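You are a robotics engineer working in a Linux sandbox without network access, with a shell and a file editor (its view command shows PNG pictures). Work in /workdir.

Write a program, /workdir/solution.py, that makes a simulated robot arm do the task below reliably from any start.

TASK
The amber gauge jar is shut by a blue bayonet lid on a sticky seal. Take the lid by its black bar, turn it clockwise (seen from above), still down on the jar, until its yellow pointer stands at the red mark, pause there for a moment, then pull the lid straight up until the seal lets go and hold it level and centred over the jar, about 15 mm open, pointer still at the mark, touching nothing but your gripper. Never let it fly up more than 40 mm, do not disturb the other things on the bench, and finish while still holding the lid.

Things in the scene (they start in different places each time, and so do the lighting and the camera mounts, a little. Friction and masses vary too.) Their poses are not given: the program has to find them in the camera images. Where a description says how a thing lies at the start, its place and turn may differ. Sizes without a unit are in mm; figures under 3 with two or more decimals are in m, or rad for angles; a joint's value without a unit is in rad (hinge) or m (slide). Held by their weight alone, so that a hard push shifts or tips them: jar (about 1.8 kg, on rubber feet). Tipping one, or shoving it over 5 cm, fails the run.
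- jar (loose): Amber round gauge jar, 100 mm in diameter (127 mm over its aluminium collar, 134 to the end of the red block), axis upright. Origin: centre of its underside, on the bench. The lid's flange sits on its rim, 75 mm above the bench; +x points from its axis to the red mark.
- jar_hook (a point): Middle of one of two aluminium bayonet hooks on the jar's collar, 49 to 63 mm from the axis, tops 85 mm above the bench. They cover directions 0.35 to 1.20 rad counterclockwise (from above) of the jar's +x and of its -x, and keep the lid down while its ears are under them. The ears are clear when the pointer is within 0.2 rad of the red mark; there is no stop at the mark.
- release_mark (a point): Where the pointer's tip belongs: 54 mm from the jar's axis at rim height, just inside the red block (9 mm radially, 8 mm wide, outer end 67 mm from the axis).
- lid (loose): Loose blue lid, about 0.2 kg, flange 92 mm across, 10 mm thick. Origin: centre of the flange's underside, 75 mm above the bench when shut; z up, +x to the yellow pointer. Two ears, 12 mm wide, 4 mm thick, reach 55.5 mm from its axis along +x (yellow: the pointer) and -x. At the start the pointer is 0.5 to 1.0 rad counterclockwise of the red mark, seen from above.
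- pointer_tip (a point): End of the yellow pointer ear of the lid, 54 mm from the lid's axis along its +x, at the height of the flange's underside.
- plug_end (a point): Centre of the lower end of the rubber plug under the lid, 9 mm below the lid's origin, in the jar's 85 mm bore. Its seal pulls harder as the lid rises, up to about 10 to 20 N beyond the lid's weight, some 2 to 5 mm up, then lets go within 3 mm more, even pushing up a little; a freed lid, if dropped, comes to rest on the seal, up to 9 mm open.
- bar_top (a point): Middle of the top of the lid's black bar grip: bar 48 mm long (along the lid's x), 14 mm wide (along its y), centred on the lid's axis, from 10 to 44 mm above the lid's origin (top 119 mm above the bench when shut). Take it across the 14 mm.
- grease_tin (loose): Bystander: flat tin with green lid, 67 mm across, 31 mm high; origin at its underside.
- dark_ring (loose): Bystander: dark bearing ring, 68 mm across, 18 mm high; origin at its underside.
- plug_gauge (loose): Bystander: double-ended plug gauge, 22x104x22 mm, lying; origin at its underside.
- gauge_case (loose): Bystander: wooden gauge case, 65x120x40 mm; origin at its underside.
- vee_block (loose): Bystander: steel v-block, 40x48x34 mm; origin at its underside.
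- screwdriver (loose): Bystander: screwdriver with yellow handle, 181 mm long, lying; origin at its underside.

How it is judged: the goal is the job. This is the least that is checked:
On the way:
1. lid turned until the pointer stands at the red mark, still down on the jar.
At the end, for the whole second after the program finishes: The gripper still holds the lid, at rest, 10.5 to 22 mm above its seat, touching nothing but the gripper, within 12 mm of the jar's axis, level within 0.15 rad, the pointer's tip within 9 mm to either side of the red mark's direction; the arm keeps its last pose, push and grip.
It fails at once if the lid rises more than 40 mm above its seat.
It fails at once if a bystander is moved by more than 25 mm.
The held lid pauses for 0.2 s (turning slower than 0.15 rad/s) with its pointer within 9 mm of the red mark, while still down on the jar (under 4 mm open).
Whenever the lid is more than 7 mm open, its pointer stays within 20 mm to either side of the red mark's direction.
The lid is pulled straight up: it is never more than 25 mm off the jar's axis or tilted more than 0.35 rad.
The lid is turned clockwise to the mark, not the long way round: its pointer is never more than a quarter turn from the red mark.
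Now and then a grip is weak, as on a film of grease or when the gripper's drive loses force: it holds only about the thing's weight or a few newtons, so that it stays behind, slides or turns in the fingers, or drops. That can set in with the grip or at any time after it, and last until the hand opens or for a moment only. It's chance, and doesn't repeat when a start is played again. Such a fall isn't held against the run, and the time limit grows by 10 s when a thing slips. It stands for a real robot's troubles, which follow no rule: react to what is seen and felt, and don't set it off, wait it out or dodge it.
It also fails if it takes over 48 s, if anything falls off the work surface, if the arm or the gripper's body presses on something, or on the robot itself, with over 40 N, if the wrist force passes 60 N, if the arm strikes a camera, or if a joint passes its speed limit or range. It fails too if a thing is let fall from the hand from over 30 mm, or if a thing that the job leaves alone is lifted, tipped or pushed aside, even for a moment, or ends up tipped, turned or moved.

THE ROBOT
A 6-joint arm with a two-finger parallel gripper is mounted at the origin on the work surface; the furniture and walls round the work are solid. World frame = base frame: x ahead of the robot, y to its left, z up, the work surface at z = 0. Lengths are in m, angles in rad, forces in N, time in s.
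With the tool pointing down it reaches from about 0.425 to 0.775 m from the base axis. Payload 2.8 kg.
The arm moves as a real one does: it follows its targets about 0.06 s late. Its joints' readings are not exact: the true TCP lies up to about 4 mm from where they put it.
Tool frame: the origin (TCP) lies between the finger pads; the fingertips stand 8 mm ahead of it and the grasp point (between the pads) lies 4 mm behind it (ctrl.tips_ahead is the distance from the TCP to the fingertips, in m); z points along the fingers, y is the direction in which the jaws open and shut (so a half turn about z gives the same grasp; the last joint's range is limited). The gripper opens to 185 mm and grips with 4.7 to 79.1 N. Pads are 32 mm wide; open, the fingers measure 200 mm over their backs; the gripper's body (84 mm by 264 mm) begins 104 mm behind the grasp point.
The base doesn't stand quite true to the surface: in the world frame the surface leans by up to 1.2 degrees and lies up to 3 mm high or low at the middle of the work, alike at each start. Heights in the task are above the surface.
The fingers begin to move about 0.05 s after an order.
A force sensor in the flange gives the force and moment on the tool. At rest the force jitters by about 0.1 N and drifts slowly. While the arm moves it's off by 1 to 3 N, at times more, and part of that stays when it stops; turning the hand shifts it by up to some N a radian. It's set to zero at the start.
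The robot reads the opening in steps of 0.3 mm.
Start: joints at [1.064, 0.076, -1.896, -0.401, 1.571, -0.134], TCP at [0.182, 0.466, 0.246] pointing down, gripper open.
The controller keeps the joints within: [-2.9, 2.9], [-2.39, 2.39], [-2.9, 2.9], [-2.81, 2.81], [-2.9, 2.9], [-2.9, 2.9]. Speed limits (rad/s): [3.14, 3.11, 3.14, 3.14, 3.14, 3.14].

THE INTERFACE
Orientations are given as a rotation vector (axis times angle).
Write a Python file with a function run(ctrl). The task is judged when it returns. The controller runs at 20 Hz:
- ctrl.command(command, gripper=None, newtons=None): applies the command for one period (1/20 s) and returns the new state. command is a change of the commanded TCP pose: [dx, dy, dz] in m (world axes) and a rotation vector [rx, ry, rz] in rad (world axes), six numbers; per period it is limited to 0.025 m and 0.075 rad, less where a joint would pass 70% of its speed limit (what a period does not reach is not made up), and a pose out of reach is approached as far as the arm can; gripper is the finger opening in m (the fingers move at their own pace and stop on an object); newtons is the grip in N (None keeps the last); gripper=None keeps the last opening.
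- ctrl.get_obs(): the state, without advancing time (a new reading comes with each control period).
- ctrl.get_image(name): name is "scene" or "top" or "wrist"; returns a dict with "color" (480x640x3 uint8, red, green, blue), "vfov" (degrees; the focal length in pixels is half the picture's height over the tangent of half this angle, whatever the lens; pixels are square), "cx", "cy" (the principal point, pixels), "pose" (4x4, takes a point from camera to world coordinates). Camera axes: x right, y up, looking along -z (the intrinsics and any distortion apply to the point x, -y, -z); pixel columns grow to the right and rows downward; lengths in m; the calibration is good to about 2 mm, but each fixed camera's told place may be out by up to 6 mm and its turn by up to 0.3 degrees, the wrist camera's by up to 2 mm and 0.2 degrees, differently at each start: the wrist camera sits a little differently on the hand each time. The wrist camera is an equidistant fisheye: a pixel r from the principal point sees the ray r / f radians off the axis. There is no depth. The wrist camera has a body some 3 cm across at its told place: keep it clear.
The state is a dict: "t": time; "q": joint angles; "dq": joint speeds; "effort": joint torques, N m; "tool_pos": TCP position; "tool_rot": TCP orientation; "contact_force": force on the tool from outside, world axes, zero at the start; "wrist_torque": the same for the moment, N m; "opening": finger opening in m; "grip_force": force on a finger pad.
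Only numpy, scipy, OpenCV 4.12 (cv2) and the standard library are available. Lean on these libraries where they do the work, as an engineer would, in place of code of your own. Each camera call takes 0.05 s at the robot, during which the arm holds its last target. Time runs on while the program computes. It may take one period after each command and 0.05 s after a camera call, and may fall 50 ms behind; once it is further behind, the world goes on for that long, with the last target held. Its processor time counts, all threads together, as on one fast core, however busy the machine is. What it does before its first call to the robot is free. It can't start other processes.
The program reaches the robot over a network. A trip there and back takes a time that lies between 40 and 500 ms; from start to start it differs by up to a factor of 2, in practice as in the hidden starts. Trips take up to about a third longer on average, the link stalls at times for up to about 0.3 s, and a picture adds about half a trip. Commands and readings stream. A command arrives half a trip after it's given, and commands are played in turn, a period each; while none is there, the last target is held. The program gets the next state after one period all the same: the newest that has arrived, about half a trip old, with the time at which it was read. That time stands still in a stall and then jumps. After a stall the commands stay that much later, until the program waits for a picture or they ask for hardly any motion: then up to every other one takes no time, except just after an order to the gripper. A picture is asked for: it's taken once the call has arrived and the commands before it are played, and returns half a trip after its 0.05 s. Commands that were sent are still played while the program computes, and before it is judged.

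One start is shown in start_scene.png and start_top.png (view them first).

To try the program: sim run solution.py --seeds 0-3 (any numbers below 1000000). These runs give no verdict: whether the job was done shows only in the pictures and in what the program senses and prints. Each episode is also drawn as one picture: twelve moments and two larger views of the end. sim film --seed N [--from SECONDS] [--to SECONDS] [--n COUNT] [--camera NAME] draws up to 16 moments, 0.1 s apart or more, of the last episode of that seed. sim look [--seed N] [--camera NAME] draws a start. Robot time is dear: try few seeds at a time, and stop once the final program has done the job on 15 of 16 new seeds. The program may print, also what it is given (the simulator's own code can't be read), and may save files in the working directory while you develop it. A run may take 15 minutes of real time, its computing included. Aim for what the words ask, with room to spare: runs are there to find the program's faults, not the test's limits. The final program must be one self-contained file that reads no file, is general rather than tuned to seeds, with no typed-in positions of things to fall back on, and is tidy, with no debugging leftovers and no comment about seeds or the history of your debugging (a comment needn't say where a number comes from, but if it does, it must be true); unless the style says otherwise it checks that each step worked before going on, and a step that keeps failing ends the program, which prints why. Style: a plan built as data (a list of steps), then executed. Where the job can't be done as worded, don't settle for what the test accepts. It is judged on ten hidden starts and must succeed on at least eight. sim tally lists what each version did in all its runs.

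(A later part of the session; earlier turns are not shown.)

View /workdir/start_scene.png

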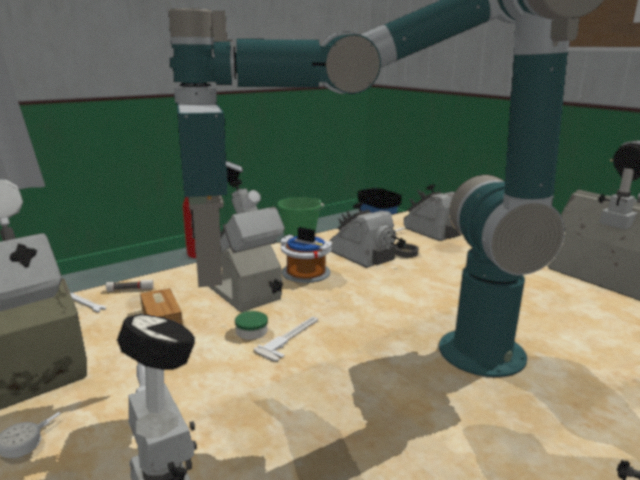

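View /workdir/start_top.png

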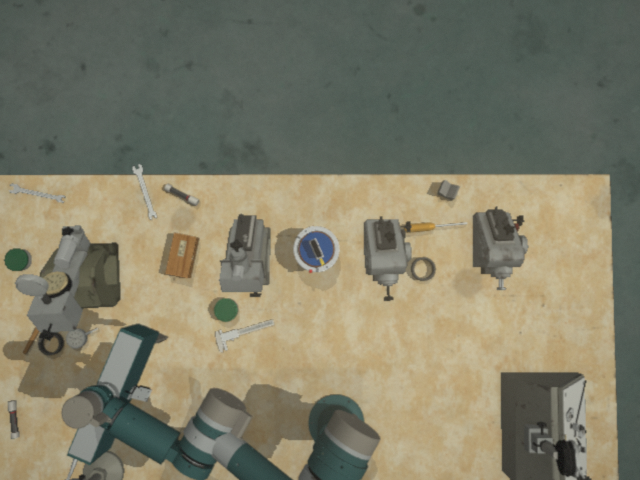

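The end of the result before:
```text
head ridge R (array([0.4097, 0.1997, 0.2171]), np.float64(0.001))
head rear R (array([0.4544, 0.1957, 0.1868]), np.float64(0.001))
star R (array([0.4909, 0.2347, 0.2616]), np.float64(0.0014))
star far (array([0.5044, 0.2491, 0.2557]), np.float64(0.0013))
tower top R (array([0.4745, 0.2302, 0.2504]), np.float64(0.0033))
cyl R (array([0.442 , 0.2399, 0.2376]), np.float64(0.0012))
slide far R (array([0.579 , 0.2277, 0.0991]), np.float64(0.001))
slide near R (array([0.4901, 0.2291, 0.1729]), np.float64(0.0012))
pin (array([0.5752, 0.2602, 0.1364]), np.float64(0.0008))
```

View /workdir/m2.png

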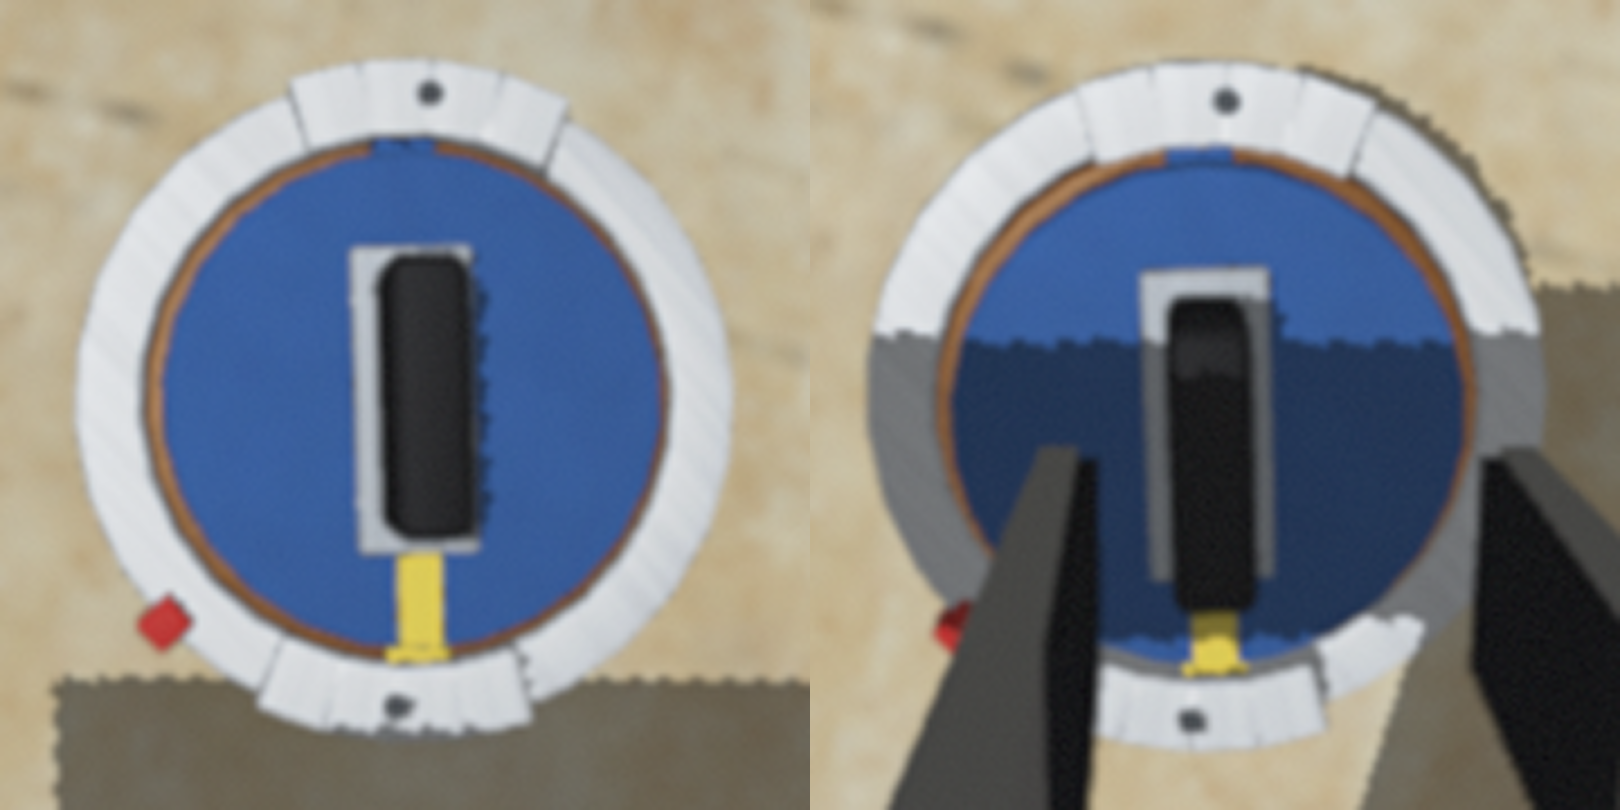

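```bash
cd /workdir; cat > dev/vis.py <<'E'
import cv2
import numpy as np
from scipy.ndimage import gaussian_filter1d, map_coordinates
from scipy.optimize import least_squares
FLANGE_R=0.046; FLANGE_T=0.010; SEAT_Z=0.075
class StepFailed(Exception): pass
def unit(a):
    a=np.asarray(a); return np.stack([np.cos(a),np.sin(a),np.zeros(a.shape)],-1)
UP=np.array([0,0,1.])
class View:
    def __init__(s,image,fisheye):
        s.rgb=image['color'].astype(np.float32); s.fisheye=fisheye
        s.f=s.rgb.shape[0]/2/np.tan(np.radians(image['vfov'])/2)
        s.c=np.array([image['cx'],image['cy']]); s.axes=image['pose'][:3,:3]*[1,-1,-1]; s.eye=image['pose'][:3,3]
    def project(s,P):
        p=(P-s.eye)@s.axes; r=np.linalg.norm(p[...,:2],axis=-1,keepdims=True)+1e-12
        k=np.arctan2(r,p[...,2:])/r if s.fisheye else 1/p[...,2:]
        return s.c+s.f*k*p[...,:2]
    def on_plane(s,px,z):
        a=(px-s.c)/s.f
        if s.fisheye:
            r=np.linalg.norm(a,axis=-1,keepdims=True)+1e-12; a=a*np.tan(r)/r
        d=np.concatenate([a,np.ones_like(a[...,:1])],-1)@s.axes.T
        return s.eye+d*((z-s.eye[2])/d[...,2])[...,None]
    def sample(s,P):
        return cv2.remap(s.rgb,s.project(P).astype(np.float32),None,cv2.INTER_LINEAR)
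def polar(c,ang,rad): return c+unit(ang)[:,None]*rad[None,:,None]
def fit_lid(v,c,dbg=False):
    ang=np.linspace(0,2*np.pi,180,endpoint=False)
    for reach in (0.014,0.005):
        rad=FLANGE_R+np.arange(-reach,reach,0.00025)
        lift=np.where(unit(ang)@(v.eye-c)>FLANGE_R,0,FLANGE_T)
        P=polar(c,ang,rad)+lift[:,None,None]*UP
        rgb=v.sample(P); b=rgb[...,2]-rgb[...,0]; hue=b/(rgb[...,2]+rgb[...,0]+10)
        g=-gaussian_filter1d(b,2,axis=1,order=1)
        ok=(np.roll(hue,6,1)>0.2)&(np.roll(hue,-5,1)<0.05); ok[:,:6]=ok[:,-6:]=False
        k=np.argmax(g*ok,1); i=np.arange(len(ang)); good=ok[i,k]
        i,k=i[good],k[good]
        w=np.maximum(g[i[:,None],k[:,None]+np.arange(-4,5)],1e-6)**2
        r=rad[k]+0.00025*(w@np.arange(-4,5))/w.sum(1)
        px=v.project(c+unit(ang[i])*r[:,None]+lift[i,None]*UP)
        res=lambda x:np.linalg.norm((v.on_plane(px,x[2]+lift[i])-x)[:,:2],axis=1)-FLANGE_R
        f=least_squares(res,c,loss='cauchy',f_scale=0.0003,x_scale=0.001); c=f.x
    inl=abs(f.fun)<0.0006
    if dbg: return c,inl.sum(),f.fun[inl].std(),px,inl
    return c
def bearing(v,c,rad,score):
    ang=np.linspace(0,2*np.pi,720,endpoint=False)
    m=score(v.sample(polar(c,ang,rad))).mean(1)
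    k=np.argmax(gaussian_filter1d(m,6,mode='wrap')); j=np.arange(-24,25); w=m[(k+j)%720]
    return ang[k]+(w@j)/(w.sum()+1e-9)*ang[1], w.sum()*ang[1]*rad.mean()
def yellow(p): 
    return np.clip(((np.minimum(p[...,0],p[...,1])-p[...,2])/(p.max(-1)+10)-0.15)/0.25,0,1)
def red(p):
    return np.clip(((p[...,0]-p[...,1:].max(-1))/(p[...,0]+10)-0.35)/0.15,0,1)
def find_top(v):
    b=(v.rgb[...,2]-v.rgb[...,0])/(v.rgb[...,2]+v.rgb[...,0]+10)
    m=((b>0.2)&(v.rgb[...,2]>1.2*v.rgb[...,1])).astype(np.uint8)
    out=[]
    for c in cv2.findContours(cv2.morphologyEx(m,cv2.MORPH_CLOSE,np.ones((5,5))),cv2.RETR_EXTERNAL,cv2.CHAIN_APPROX_NONE)[0]:
        if len(c)<30: continue
        p=v.on_plane(c[:,0].astype(float),SEAT_Z+FLANGE_T)
        xy,r=cv2.minEnclosingCircle((p[:,:2]*1000).astype(np.float32)); out.append((np.array(xy)/1000,r/1000))
    return out
E
cat > dev/t1.py <<'E'
import sys;sys.path.insert(0,'dev')
from vis import *;import pickle,time
np.set_printoptions(precision=4,suppress=True)
D=pickle.load(open('dev/p1.pkl','rb'))
v=View(D[0][1],False);o=find_top(v);print(o);c0=np.r_[o[0][0],SEAT_Z]
print(bearing(v,c0+UP*.01,np.linspace(.031,.043,8),yellow),bearing(v,c0,np.linspace(.059,.066,8),red))
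for n,im,ob in D:
    if n!='wrist':continue
    t=time.time();v=View(im,True);c,k,s,_,_=fit_lid(v,c0,True)
    print(v.eye,c,k,round(s*1000,2),np.array(bearing(v,c+UP*.01,np.linspace(.031,.043,8),yellow)),np.array(bearing(v,c,np.linspace(.059,.066,8),red)),round(time.time()-t,3))
E
python3 dev/t1.py
```

```text
[(array([0.4856, 0.0656]), 0.0458421859741211)]
(np.float64(3.4261039007599856), np.float64(0.0070287288321003215)) (np.float64(2.5726246480236497), np.float64(0.0027942585757046163))
[0.3952 0.3674 0.5434] [0.4843 0.0616 0.067 ] 153 0.25 [3.448  0.0081] [2.58  0.006] 0.048
[0.4438 0.2566 0.5422] [0.4828 0.0636 0.067 ] 164 0.27 [3.4443 0.008 ] [2.578  0.0058] 0.034
[0.4737 0.1766 0.5422] [0.4815 0.0658 0.0692] 165 0.22 [3.4475 0.0079] [2.5783 0.0058] 0.033
[0.5539 0.1772 0.5418] [0.4801 0.0647 0.0673] 154 0.29 [3.4349 0.0067] [2.5785 0.0052] 0.037
[0.5535 0.0968 0.5322] [0.4797 0.0663 0.0691] 165 0.23 [3.4338 0.0075] [2.5752 0.0047] 0.033
[0.473  0.0972 0.5328] [0.4808 0.067  0.0714] 165 0.11 [3.4396 0.0077] [2.5732 0.0055] 0.036
[0.4716 0.0935 0.3914] [0.4799 0.0671 0.0734] 167 0.1 [3.4432 0.0079] [2.5748 0.006 ] 0.025
[0.549  0.0934 0.3719] [0.4792 0.0666 0.0728] 145 0.26 [3.4388 0.0044] [2.5484 0.0027] 0.029
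```

```bash
cd /workdir; cat dev/vis.py > dev/p2.py; cat >> dev/p2.py <<'E'
import pickle
from scipy.spatial.transform import Rotation as R
def down(y): return R.from_euler('z',y)*R.from_euler('x',np.pi)
def run(ctrl):
    np.set_printoptions(precision=4,suppress=True)
    o=ctrl.get_obs(); S=dict(p=o['tool_pos'].copy(),r=R.from_rotvec(o['tool_rot']))
    D=[];L=[]
    def cmd(c,tag,**k):
        o=ctrl.command(c,**k);L.append((tag,o));return o
    def go(p,yaw,T,tag,g=None):
        p0,r0=S['p'].copy(),S['r']; w=(down(yaw)*r0.inv()).as_rotvec(); n=int(T*20); a=0
        for i in range(1,n+1):
            u=i/n; s=u*u*(3-2*u); cmd(np.r_[(np.array(p)-p0)*(s-a),w*(s-a)],tag,gripper=g); a=s
        S['p']=np.array(p);S['r']=down(yaw)
    def snap(tag,*names):
        for i in range(8): o=cmd(np.zeros(6),tag)
        print(tag,round(o['t'],2),o['tool_pos']-S['p'],(R.from_rotvec(o['tool_rot'])*S['r'].inv()).as_rotvec(),o['contact_force'],o['opening'])
        for n in names: D.append((n,ctrl.get_image(n),ctrl.get_obs(),tag))
        return D[-1][1]
    def meas(v,c):
        c=fit_lid(v,c);return c,bearing(v,c+UP*.01,np.linspace(.031,.043,8),yellow)[0]-np.pi,bearing(v,c,np.linspace(.059,.066,8),red)[0]-np.pi
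    v=View(snap('top','top'),False);c=np.r_[find_top(v)[0][0],SEAT_Z]
    y=bearing(v,c+UP*.01,np.linspace(.031,.043,8),yellow)[0]-np.pi
    go([.2,.45,.33],1.1,.7,'up',0.04)
    h=c-unit(y)*0.07
    go([h[0],h[1],.33],y,2.2,'over')
    go([h[0],h[1],.19],y,1.2,'dn')
    c,y,m=meas(View(snap('hover','wrist'),True),c);print(c,y,m)
    go(c+UP*.07,y,1,'above');snap('above','wrist')
    g=c+UP*.030
    go(g,y,1,'down');snap('down','wrist')
    for i in range(14):cmd(np.zeros(6),'close',gripper=0,newtons=10)
    for i in range(6):cmd(np.zeros(6),'squeeze',gripper=0,newtons=50)
    snap('grip','wrist')
    go(g,m,2.5,'turn');snap('turned','wrist','scene')
    go(g+UP*.016,m,2.5,'pull');snap('pulled','wrist','scene')
    pickle.dump((D,L),open('/workdir/dev/p2.pkl','wb'))
E
sim run dev/p2.py --seeds 0; python3 -c "
import cv2,numpy as np,pickle
np.set_printoptions(precision=2,suppress=True,linewidth=200)
D,L=pickle.load(open('dev/p2.pkl','rb'))
from scipy.spatial.transform import Rotation as R
for t,o in L:
  if t in('down','close','squeeze','grip','turn','turned','pull','pulled'): print(t,round(o['t'],2),o['tool_pos']*1000,round(R.from_rotvec(o['tool_rot']).as_euler('xyz')[2],3),o['contact_force'],o['wrist_torque'],round(o['opening']*1000,1),round(o['grip_force'],1))
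W=[d[1]['color'][...,::-1] for d in D if d[0]=='wrist']
z=lambda im,x,y:cv2.resize(im[y:y+240,x:x+240],None,fx=3.2,fy=3.2,interpolation=cv2.INTER_CUBIC)
W=[z(w,225,150) for w in W[2:]]
cv2.imwrite('m2.png',np.vstack([np.hstack(W[:2]),np.hstack(W[2:])]))"
```

View /workdir/m2.png

```text
seed 0: ran (18.29 s)
  peaks (forces smoothed over 0.04 s; joint_speed as a share of its limit): {'wrist_N': 16.92, 'joint_speed': 0.26}
  printed:
    top 0.33 [-0. -0. -0.] [-0.  0. -0.] [-0.0506  0.1821 -0.1765] 0.18450699999999998
    hover 5.1 [ 0.0007 -0.0002  0.001 ] [-0.0001 -0.0023 -0.0011] [ 5.7408 -4.4485 -0.156 ] 0.03991
    [0.4798 0.0671 0.0735] 0.2968950573506617 -0.5657221192176669
    above 6.72 [-0.0004  0.0005 -0.0004] [0.0003 0.0006 0.0004] [ 5.0919 -4.5024 -0.005 ] 0.03991
    down 8.37 [0.0001 0.0005 0.0004] [ 0.0003 -0.0012  0.0001] [ 6.0912 -4.2951  0.3115] 0.03991
    grip 9.97 [0.0001 0.0005 0.0005] [ 0.0002 -0.0015  0.0001] [ 6.177  -5.8213 -1.3283] 0.013815
    turned 13.14 [0.0001 0.0001 0.0007] [-0.001  -0.0018 -0.001 ] [  7.1307 -14.4122   1.476 ] 0.013815
    pulled 16.48 [0.0002 0.0007 0.0008] [-0.0012 -0.0015  0.0005] [  6.3686 -11.4805  -2.34  ] 0.013815
seed 0 drawn, picture: /workdir/pics/film_3_0.png
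1 run
down 7.01 [479.86  67.59 143.49] 0.297 [ 5.31 -4.36  0.2 ] [-0.16 -0.18 -0.06] 39.9 0.0
down 7.06 [479.86  67.59 143.49] 0.297 [ 5.37 -4.11 -0.14] [-0.15 -0.19 -0.06] 39.9 0.0
down 7.12 [479.9   67.6  143.64] 0.297 [ 5.2  -4.04  0.16] [-0.15 -0.18 -0.04] 39.9 0.0
down 7.17 [480.    67.59 143.75] 0.297 [ 5.09 -3.64 -0.11] [-0.14 -0.15 -0.05] 39.9 0.0
down 7.2 [480.47  67.59 144.13] 0.297 [ 5.32 -3.67 -0.22] [-0.13 -0.18 -0.05] 39.9 0.0
down 7.27 [481.99  67.6  145.26] 0.297 [ 4.92 -3.62 -0.16] [-0.15 -0.17 -0.05] 39.9 0.0
down 7.32 [483.5   67.6  145.67] 0.297 [ 6.16 -4.52  0.99] [-0.18 -0.21 -0.06] 39.9 0.0
down 7.37 [484.    67.6  144.27] 0.297 [ 6.21 -4.21  1.19] [-0.17 -0.22 -0.05] 39.9 0.0
down 7.4 [483.68  67.6  142.36] 0.297 [ 6.   -4.29  1.77] [-0.17 -0.21 -0.06] 39.9 0.0
down 7.47 [482.42  67.6  137.4 ] 0.297 [ 5.82 -3.89  0.24] [-0.17 -0.21 -0.07] 39.9 0.0
down 7.51 [481.69  67.6  134.15] 0.297 [ 5.74 -3.56  0.12] [-0.14 -0.2  -0.07] 39.9 0.0
down 7.56 [481.08  67.59 130.41] 0.297 [ 6.37 -3.75  0.1 ] [-0.15 -0.19 -0.06] 39.9 0.0
down 7.62 [480.66  67.59 126.31] 0.297 [ 6.11 -4.18 -0.08] [-0.16 -0.21 -0.06] 39.9 0.0
down 7.67 [480.44  67.59 122.97] 0.297 [ 5.57 -3.94 -0.56] [-0.14 -0.21 -0.06] 39.9 0.0
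down 7.72 [480.29  67.59 119.77] 0.297 [ 6.19 -3.8  -0.12] [-0.16 -0.22 -0.06] 39.9 0.0
down 7.77 [480.16  67.59 116.72] 0.297 [ 5.92 -3.88  0.29] [-0.14 -0.21 -0.06] 39.9 0.0
down 7.82 [480.04  67.59 113.87] 0.297 [ 6.27 -3.91  0.1 ] [-0.17 -0.21 -0.06] 39.9 0.0
down 7.87 [479.95  67.59 111.26] 0.297 [ 6.36 -4.27  0.82] [-0.15 -0.22 -0.05] 39.9 0.0
down 7.91 [479.89  67.59 109.32] 0.297 [ 6.02 -3.46  0.72] [-0.15 -0.22 -0.07] 39.9 0.0
down 7.97 [479.82  67.59 107.  ] 0.297 [ 5.71 -4.48  0.21] [-0.16 -0.19 -0.05] 39.9 0.0
down 8.02 [479.77  67.59 105.46] 0.297 [ 5.82 -4.75  0.28] [-0.16 -0.21 -0.05] 39.9 0.0
down 8.06 [479.74  67.59 104.53] 0.297 [ 6.31 -4.   -0.16] [-0.15 -0.22 -0.06] 39.9 0.0
down 8.12 [479.7   67.59 103.84] 0.297 [ 5.97 -3.96  0.22] [-0.15 -0.21 -0.06] 39.9 0.0
down 8.17 [479.78  67.59 103.82] 0.297 [ 5.84 -4.12  0.59] [-0.15 -0.21 -0.06] 39.9 0.0
down 8.22 [479.83  67.59 103.86] 0.297 [ 6.02 -4.25  0.65] [-0.15 -0.21 -0.06] 39.9 0.0
down 8.27 [479.83  67.6  103.86] 0.297 [ 6.07 -3.92  0.5 ] [-0.15 -0.21 -0.06] 39.9 0.0
down 8.31 [479.83  67.59 103.86] 0.297 [ 5.98 -4.26  0.56] [-0.14 -0.21 -0.06] 39.9 0.0
down 8.37 [479.83  67.59 103.85] 0.297 [ 6.09 -4.3   0.31] [-0.15 -0.21 -0.06] 39.9 0.0
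close 8.62 [479.83  67.59 103.86] 0.297 [ 6.17 -4.33  0.42] [-0.15 -0.21 -0.05] 39.9 0.0
close 8.68 [479.83  67.59 103.86] 0.297 [ 5.97 -4.28  0.32] [-0.15 -0.21 -0.06] 39.9 0.0
close 8.72 [479.83  67.59 103.86] 0.297 [ 6.14 -4.28  0.54] [-0.15 -0.21 -0.05] 39.9 0.0
close 8.78 [479.83  67.59 103.85] 0.297 [ 6.15 -4.08  0.36] [-0.15 -0.21 -0.06] 36.8 0.0
close 8.82 [479.82  67.59 103.85] 0.297 [ 6.01 -4.28  0.48] [-0.15 -0.21 -0.06] 31.0 0.0
close 8.88 [479.83  67.6  103.86] 0.297 [ 6.05 -4.48  0.24] [-0.16 -0.2  -0.06] 22.7 0.0
close 8.93 [479.86  67.55 103.89] 0.297 [ 5.62 -5.8   1.83] [-0.54 -0.26 -0.07] 14.1 10.0
close 8.98 [479.85  67.57 103.88] 0.297 [ 6.02 -5.01  1.73] [-0.4  -0.3  -0.06] 14.1 10.0
close 9.03 [479.86  67.58 103.88] 0.297 [ 6.31 -4.93  1.7 ] [-0.39 -0.3  -0.06] 14.1 10.0
close 9.08 [479.86  67.58 103.88] 0.297 [ 5.98 -4.85  1.53] [-0.4  -0.31 -0.06] 14.1 10.0
close 9.13 [479.86  67.57 103.89] 0.297 [ 6.14 -4.83  1.54] [-0.4  -0.3  -0.06] 14.1 10.0
close 9.18 [479.85  67.57 103.88] 0.297 [ 6.03 -4.95  1.6 ] [-0.4  -0.3  -0.05] 14.1 10.0
close 9.23 [479.86  67.57 103.88] 0.297 [ 6.11 -4.93  1.5 ] [-0.4  -0.31 -0.06] 14.1 10.0
close 9.28 [479.85  67.58 103.88] 0.297 [ 6.23 -4.89  1.56] [-0.39 -0.3  -0.05] 14.1 10.0
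squeeze 9.33 [479.86  67.57 103.88] 0.297 [ 6.19 -4.79  1.51] [-0.4  -0.31 -0.05] 14.1 10.0
squeeze 9.38 [479.86  67.57 103.89] 0.297 [ 6.39 -4.67  1.34] [-0.39 -0.3  -0.05] 14.1 10.0
squeeze 9.43 [479.88  67.55 103.91] 0.297 [ 5.87 -5.88  3.36] [-0.67 -0.23 -0.07] 13.8 50.0
squeeze 9.45 [479.88  67.55 103.9 ] 0.297 [ 5.86 -5.62  3.02] [-0.67 -0.25 -0.07] 13.8 50.0
squeeze 9.53 [479.88  67.54 103.9 ] 0.297 [ 6.01 -5.84  2.9 ] [-0.68 -0.25 -0.08] 13.8 50.0
squeeze 9.57 [479.88  67.54 103.91] 0.297 [ 5.86 -5.71  3.04] [-0.67 -0.25 -0.07] 13.8 50.0
grip 9.62 [479.89  67.55 103.91] 0.297 [ 5.94 -5.55  3.4 ] [-0.67 -0.25 -0.07] 13.8 50.0
grip 9.68 [479.88  67.55 103.91] 0.297 [ 6.13 -5.77  2.52] [-0.68 -0.29 -0.08] 13.8 50.0
grip 9.73 [479.87  67.55 103.96] 0.297 [ 6.23 -5.76 -0.14] [-0.63 -0.34 -0.06] 13.8 49.9
grip 9.78 [479.87  67.55 103.98] 0.297 [ 6.13 -5.92 -0.57] [-0.58 -0.33 -0.06] 13.8 49.9
grip 9.83 [479.87  67.55 103.99] 0.297 [ 6.19 -6.01 -0.82] [-0.57 -0.34 -0.05] 13.8 49.9
grip 9.88 [479.86  67.55 103.99] 0.297 [ 6.32 -5.99 -1.49] [-0.56 -0.32 -0.06] 13.8 49.9
grip 9.93 [479.86  67.55 104.  ] 0.297 [ 6.04 -5.73 -1.49] [-0.55 -0.32 -0.05] 13.8 49.9
grip 9.97 [479.86  67.56 104.  ] 0.297 [ 6.18 -5.82 -1.33] [-0.55 -0.32 -0.06] 13.8 49.9
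turn 10.28 [479.86  67.56 104.  ] 0.297 [ 6.33 -5.95 -1.22] [-0.55 -0.33 -0.06] 13.8 49.9
turn 10.32 [479.87  67.55 104.  ] 0.297 [ 6.08 -5.67 -1.09] [-0.55 -0.32 -0.06] 13.8 49.9
turn 10.38 [479.86  67.55 104.  ] 0.297 [ 6.06 -5.85 -1.29] [-0.55 -0.33 -0.06] 13.8 49.9
turn 10.44 [479.87  67.55 104.  ] 0.296 [ 6.06 -5.44 -1.07] [-0.54 -0.29 -0.04] 13.8 49.9
turn 10.48 [479.87  67.55 104.  ] 0.295 [ 6.22 -5.69 -1.08] [-0.55 -0.23 -0.03] 13.8 49.9
turn 10.54 [479.85  67.55 103.99] 0.29 [ 5.67 -6.   -0.65] [-0.61 -0.07 -0.01] 13.8 49.9
turn 10.58 [479.85  67.55 103.99] 0.285 [ 5.33 -6.11 -0.47] [-0.62 -0.06 -0.02] 13.8 49.9
turn 10.63 [479.86  67.55 103.99] 0.278 [ 5.81 -6.76 -0.31] [-0.64 -0.05 -0.01] 13.8 49.9
turn 10.69 [479.85  67.54 104.  ] 0.267 [ 5.79 -6.5  -0.59] [-0.7  -0.   -0.01] 13.8 49.9
turn 10.74 [479.86  67.53 104.08] 0.256 [ 5.2  -7.08 -1.64] [-0.74  0.1   0.  ] 13.8 49.9
turn 10.79 [479.88  67.53 104.13] 0.243 [ 3.97 -7.59 -1.84] [-0.79  0.13  0.01] 13.8 49.9
turn 10.84 [479.89  67.53 104.16] 0.229 [ 5.04 -7.21 -2.29] [-0.77  0.07 -0.01] 13.8 49.9
turn 10.88 [479.9   67.53 104.18] 0.216 [ 5.17 -6.89 -1.37] [-0.73  0.02 -0.  ] 13.8 49.9
turn 10.93 [479.89  67.52 104.18] 0.203 [ 5.16 -7.82 -2.83] [-0.84  0.11  0.01] 13.8 49.9
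turn 10.98 [479.89  67.52 104.18] 0.182 [ 5.7  -7.96 -2.63] [-0.92  0.08 -0.01] 13.8 49.9
turn 11.04 [479.9   67.52 104.19] 0.16 [ 5.63 -8.26 -2.05] [-0.9   0.05 -0.01] 13.8 49.9
turn 11.08 [479.9   67.52 104.19] 0.144 [ 5.34 -8.52 -3.01] [-0.88  0.04 -0.01] 13.8 49.9
turn 11.14 [479.9   67.53 104.19] 0.119 [ 4.42 -8.26 -1.66] [-0.84  0.05 -0.01] 13.8 49.9
turn 11.19 [479.9   67.53 104.2 ] 0.098 [ 4.87 -7.71 -2.43] [-0.83  0.03 -0.02] 13.8 49.9
turn 11.23 [479.9   67.53 104.19] 0.079 [ 5.31 -7.62 -1.92] [-0.84  0.03 -0.02] 13.8 49.9
turn 11.28 [479.91  67.53 104.2 ] 0.06 [ 4.6  -8.51 -1.69] [-0.84  0.05 -0.03] 13.8 49.9
turn 11.34 [479.9   67.52 104.19] 0.028 [ 5.2  -8.44 -2.3 ] [-0.86  0.06 -0.02] 13.8 49.9
turn 11.39 [479.9   67.52 104.2 ] 0.003 [ 5.51 -9.18 -1.71] [-0.9   0.06 -0.02] 13.8 49.9
turn 11.43 [479.9   67.52 104.19] -0.013 [  5.87 -10.23  -3.07] [-0.93  0.07 -0.02] 13.8 49.9
turn 11.48 [479.9   67.51 104.19] -0.042 [ 5.46 -9.64 -2.9 ] [-1.    0.12 -0.02] 13.8 49.9
turn 11.53 [479.89  67.51 104.19] -0.068 [  5.29 -10.31  -1.61] [-1.02  0.13 -0.01] 13.8 49.9
turn 11.58 [479.89  67.51 104.19] -0.094 [  5.47 -10.12  -2.15] [-1.05  0.12 -0.02] 13.8 49.9
turn 11.64 [479.89  67.5  104.18] -0.124 [  5.   -11.37  -0.43] [-1.14  0.24  0.  ] 13.8 49.9
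turn 11.69 [479.88  67.49 104.17] -0.15 [  4.96 -12.28  -1.71] [-1.26  0.22 -0.  ] 13.8 49.9
turn 11.74 [479.9  67.5 104.2] -0.175 [  6.33 -12.49  -1.99] [-1.15  0.07 -0.03] 13.8 49.9
turn 11.79 [479.88  67.49 104.17] -0.201 [  5.55 -12.09  -3.03] [-1.29  0.13 -0.01] 13.8 49.9
turn 11.84 [479.89  67.48 104.18] -0.227 [  5.33 -12.82  -2.21] [-1.31  0.12 -0.02] 13.8 49.9
turn 11.89 [479.9   67.49 104.2 ] -0.252 [  6.3  -13.27  -2.04] [-1.28  0.12 -0.02] 13.8 49.9
turn 11.94 [479.91  67.48 104.2 ] -0.277 [  6.45 -12.44  -1.45] [-1.31  0.11 -0.02] 13.8 49.9
turn 11.99 [479.91  67.49 104.2 ] -0.301 [  5.7  -12.75  -1.28] [-1.32  0.14 -0.01] 13.8 49.9
turn 12.04 [479.91  67.49 104.21] -0.325 [  5.17 -13.22  -1.39] [-1.35  0.13 -0.01] 13.8 49.9
turn 12.08 [479.92  67.48 104.21] -0.344 [  5.8  -12.97  -0.91] [-1.34  0.1  -0.01] 13.8 49.9
turn 12.14 [479.92  67.49 104.21] -0.37 [  5.97 -13.48  -1.07] [-1.36  0.09 -0.01] 13.8 49.9
turn 12.19 [479.93  67.48 104.22] -0.392 [  5.55 -13.82  -0.9 ] [-1.38  0.07 -0.01] 13.8 50.0
turn 12.24 [479.93  67.48 104.21] -0.413 [  5.4  -13.13  -0.44] [-1.38  0.09 -0.02] 13.8 50.0
turn 12.29 [479.92  67.48 104.22] -0.433 [  4.99 -13.44  -0.51] [-1.41  0.1  -0.  ] 13.8 50.0
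turn 12.33 [479.93  67.48 104.22] -0.448 [  5.31 -13.24   0.63] [-1.41  0.13 -0.  ] 13.8 50.0
turn 12.39 [479.93  67.48 104.22] -0.469 [  4.55 -13.85  -0.25] [-1.45  0.16  0.  ] 13.8 50.0
turn 12.43 [479.93  67.48 104.22] -0.483 [  4.76 -13.76   0.04] [-1.44  0.12  0.  ] 13.8 50.0
turn 12.48 [479.93  67.38 104.22] -0.498 [  5.21 -13.86   0.23] [-1.45  0.13 -0.  ] 13.8 50.0
turn 12.54 [479.92  67.33 104.21] -0.515 [  5.01 -14.09   0.  ] [-1.48  0.22  0.01] 13.8 50.0
turn 12.58 [479.92  67.3  104.21] -0.525 [  5.41 -14.1   -0.5 ] [-1.46  0.14  0.  ] 13.8 50.0
turn 12.64 [479.92  67.27 104.22] -0.538 [  5.02 -14.26  -0.32] [-1.47  0.11 -0.  ] 13.8 50.0
turn 12.68 [479.93  67.25 104.22] -0.546 [  4.99 -14.9   -0.75] [-1.46  0.1  -0.01] 13.8 50.0
turn 12.72 [479.92  67.24 104.21] -0.552 [  5.19 -14.53  -0.32] [-1.45  0.07 -0.02] 13.8 50.0
turned 12.78 [479.93  67.22 104.22] -0.56 [  5.23 -14.31  -0.29] [-1.43  0.02 -0.02] 13.8 50.0
turned 12.83 [479.94  67.21 104.23] -0.564 [  6.17 -14.46  -0.43] [-1.39 -0.14 -0.05] 13.8 49.9
turned 12.89 [479.94  67.22 104.23] -0.566 [  6.06 -14.56  -0.46] [-1.36 -0.14 -0.05] 13.8 49.9
turned 12.94 [479.95  67.21 104.23] -0.567 [  6.22 -14.53  -0.51] [-1.37 -0.16 -0.06] 13.8 49.9
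turned 12.99 [479.95  67.22 104.23] -0.567 [  6.38 -14.61  -0.17] [-1.36 -0.17 -0.07] 13.8 49.9
turned 13.03 [479.95  67.22 104.24] -0.567 [  6.3  -14.74  -0.61] [-1.37 -0.17 -0.06] 13.8 49.9
turned 13.09 [479.9   67.22 104.21] -0.567 [  6.72 -14.25   0.95] [-1.38 -0.3  -0.05] 13.8 49.9
turned 13.14 [479.9   67.22 104.2 ] -0.567 [  7.13 -14.41   1.48] [-1.39 -0.36 -0.06] 13.8 49.9
pull 13.63 [479.77  67.23 104.13] -0.566 [  7.23 -14.86   3.23] [-1.55 -0.52 -0.08] 13.8 50.0
pull 13.69 [479.79  67.23 104.14] -0.566 [  6.95 -14.77   3.21] [-1.57 -0.39 -0.1 ] 13.8 50.0
pull 13.74 [479.79  67.23 104.14] -0.566 [  6.84 -15.19   2.91] [-1.58 -0.38 -0.11] 13.8 50.0
pull 13.79 [479.79  67.23 104.14] -0.566 [  6.44 -15.2    2.78] [-1.58 -0.37 -0.11] 13.8 49.9
pull 13.83 [479.79  67.24 104.15] -0.566 [  6.66 -15.29   2.15] [-1.6  -0.44 -0.1 ] 13.8 49.9
pull 13.88 [479.74  67.25 104.18] -0.566 [  7.42 -14.64   0.81] [-1.45 -0.59 -0.12] 13.8 49.9
pull 13.94 [479.63  67.26 104.21] -0.566 [  7.71 -14.45  -0.87] [-1.35 -0.73 -0.12] 13.8 49.9
pull 13.99 [479.56  67.27 104.25] -0.566 [  8.27 -14.44  -1.66] [-1.3  -0.83 -0.15] 13.8 49.9
pull 14.04 [479.46  67.27 104.28] -0.566 [  8.87 -13.98  -3.6 ] [-1.27 -0.99 -0.17] 13.8 49.9
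pull 14.07 [479.41  67.26 104.34] -0.566 [  9.22 -14.21  -4.18] [-1.29 -1.03 -0.16] 13.8 49.9
pull 14.13 [479.36  67.26 104.52] -0.566 [  9.55 -14.24  -5.91] [-1.33 -1.17 -0.16] 13.8 49.9
pull 14.19 [479.3   67.26 104.74] -0.566 [ 10.02 -14.48  -7.6 ] [-1.36 -1.36 -0.17] 13.8 49.9
pull 14.24 [479.23  67.26 104.95] -0.566 [ 10.1  -14.31  -8.73] [-1.37 -1.43 -0.16] 13.8 49.9
pull 14.28 [479.19  67.26 105.11] -0.566 [ 10.1  -14.44 -10.02] [-1.36 -1.42 -0.16] 13.8 49.9
pull 14.33 [478.98  67.28 105.3 ] -0.566 [  9.28 -13.49 -11.1 ] [-1.18 -1.24 -0.16] 13.8 49.9
pull 14.38 [478.91  67.28 105.6 ] -0.566 [  9.22 -14.06 -12.26] [-1.2  -1.26 -0.13] 13.8 49.9
pull 14.43 [478.8   67.35 105.83] -0.566 [  8.69 -13.69 -13.18] [-1.19 -1.1  -0.13] 13.8 49.9
pull 14.48 [478.71  67.47 106.24] -0.566 [  8.28 -13.4  -14.17] [-1.11 -0.97 -0.12] 13.8 49.9
pull 14.54 [478.62  67.56 106.65] -0.565 [  7.92 -13.38 -15.47] [-0.98 -0.83 -0.12] 13.8 49.9
pull 14.59 [478.38  67.64 106.87] -0.565 [  7.13 -12.41 -16.99] [-0.82 -0.62 -0.09] 13.8 49.9
pull 14.64 [478.29  67.71 107.23] -0.565 [  6.57 -13.16 -17.51] [-0.81 -0.34 -0.11] 13.8 49.9
pull 14.69 [478.27  67.77 107.66] -0.565 [  6.   -12.66 -17.42] [-0.77 -0.19 -0.14] 13.8 49.9
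pull 14.74 [478.36  67.84 108.2 ] -0.565 [  5.57 -12.78 -17.01] [-0.7  -0.09 -0.13] 13.8 49.9
pull 14.79 [478.6   67.87 108.92] -0.565 [  3.99 -12.62 -14.27] [-0.61  0.48 -0.1 ] 13.8 49.9
pull 14.84 [479.2   68.   110.03] -0.565 [  1.36 -12.88  -4.71] [-0.55  1.13 -0.13] 13.8 49.9
pull 14.89 [480.88  68.17 112.13] -0.565 [  5.87 -12.68  -2.6 ] [-0.47 -0.2  -0.13] 13.8 49.9
pull 14.93 [481.54  68.18 113.25] -0.565 [  2.56 -12.11  -3.87] [-0.48  0.9  -0.14] 13.8 49.9
pull 14.97 [481.89  68.18 114.01] -0.565 [  5.93 -11.39  -2.31] [-0.43 -0.2  -0.13] 13.8 49.9
pull 15.03 [482.02  68.18 114.67] -0.565 [  6.2  -11.8   -1.87] [-0.42 -0.21 -0.12] 13.8 49.9
pull 15.07 [481.75  68.18 114.79] -0.565 [  5.94 -11.62  -1.72] [-0.43 -0.2  -0.12] 13.8 49.9
pull 15.14 [481.16  68.18 114.82] -0.565 [  5.41 -11.43  -2.21] [-0.43 -0.18 -0.12] 13.8 49.9
pull 15.19 [480.81  68.18 114.9 ] -0.565 [  6.29 -11.42  -1.86] [-0.43 -0.19 -0.13] 13.8 49.9
pull 15.24 [480.58  68.18 115.11] -0.565 [  6.48 -11.52  -2.09] [-0.43 -0.2  -0.13] 13.8 49.9
pull 15.28 [480.44  68.17 115.34] -0.565 [  6.38 -11.68  -2.06] [-0.44 -0.21 -0.12] 13.8 49.9
pull 15.34 [480.32  68.17 115.73] -0.565 [  5.99 -11.87  -2.36] [-0.43 -0.2  -0.13] 13.8 49.9
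pull 15.39 [480.24  68.17 116.09] -0.565 [  6.27 -12.17  -2.12] [-0.44 -0.21 -0.13] 13.8 49.9
pull 15.44 [480.18  68.18 116.45] -0.565 [  6.17 -11.9   -2.15] [-0.43 -0.21 -0.13] 13.8 49.9
pull 15.49 [480.13  68.17 116.82] -0.565 [  5.92 -11.89  -2.19] [-0.44 -0.19 -0.12] 13.8 49.9
pull 15.53 [480.1   68.18 117.06] -0.565 [  5.87 -12.    -2.52] [-0.44 -0.2  -0.12] 13.8 49.9
pull 15.58 [480.06  68.17 117.47] -0.565 [  6.39 -12.23  -2.39] [-0.44 -0.21 -0.12] 13.8 49.9
pull 15.63 [480.03  68.18 117.82] -0.565 [  6.77 -11.88  -2.41] [-0.43 -0.22 -0.12] 13.8 49.9
pull 15.68 [480.01  68.15 118.15] -0.565 [  7.24 -11.51  -2.52] [-0.41 -0.22 -0.13] 13.8 49.9
pull 15.74 [480.    67.99 118.52] -0.565 [  7.16 -11.63  -2.16] [-0.43 -0.23 -0.13] 13.8 49.9
pull 15.78 [479.99  67.98 118.77] -0.565 [  7.04 -11.33  -2.45] [-0.42 -0.22 -0.13] 13.8 49.9
pull 15.83 [479.98  67.95 119.05] -0.565 [  6.6  -11.3   -2.28] [-0.42 -0.21 -0.13] 13.8 49.9
pull 15.89 [479.97  67.92 119.33] -0.565 [  6.53 -11.45  -2.39] [-0.42 -0.2  -0.13] 13.8 49.9
pull 15.94 [479.97  67.9  119.56] -0.565 [  6.39 -10.98  -2.5 ] [-0.41 -0.21 -0.13] 13.8 49.9
pull 15.97 [479.96  67.9  119.69] -0.565 [  6.22 -10.86  -2.42] [-0.41 -0.22 -0.12] 13.8 49.9
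pull 16.04 [479.96  67.88 119.93] -0.565 [  6.47 -11.62  -2.27] [-0.41 -0.23 -0.12] 13.8 49.9
pull 16.09 [479.96  67.87 120.06] -0.565 [  6.43 -11.18  -2.15] [-0.41 -0.21 -0.13] 13.8 49.9
pulled 16.12 [479.95  67.87 120.13] -0.565 [  6.56 -11.2   -2.6 ] [-0.39 -0.2  -0.12] 13.8 49.9
pulled 16.19 [479.96  67.86 120.23] -0.565 [  6.73 -11.15  -2.45] [-0.41 -0.22 -0.12] 13.8 49.9
pulled 16.23 [479.95  67.85 120.26] -0.565 [  6.39 -11.11  -2.4 ] [-0.41 -0.2  -0.12] 13.8 49.9
pulled 16.29 [479.95  67.85 120.26] -0.565 [  6.19 -11.29  -2.37] [-0.41 -0.2  -0.12] 13.8 49.9
pulled 16.34 [479.94  67.85 120.26] -0.565 [  6.37 -11.38  -2.5 ] [-0.41 -0.21 -0.13] 13.8 49.9
pulled 16.38 [479.94  67.85 120.26] -0.565 [  6.18 -11.26  -2.16] [-0.41 -0.21 -0.12] 13.8 49.9
pulled 16.4 [479.94  67.84 120.26] -0.565 [  6.07 -11.36  -2.42] [-0.41 -0.2  -0.12] 13.8 49.9
pulled 16.48 [479.94  67.84 120.26] -0.565 [  6.37 -11.48  -2.34] [-0.41 -0.21 -0.14] 13.8 49.9
```

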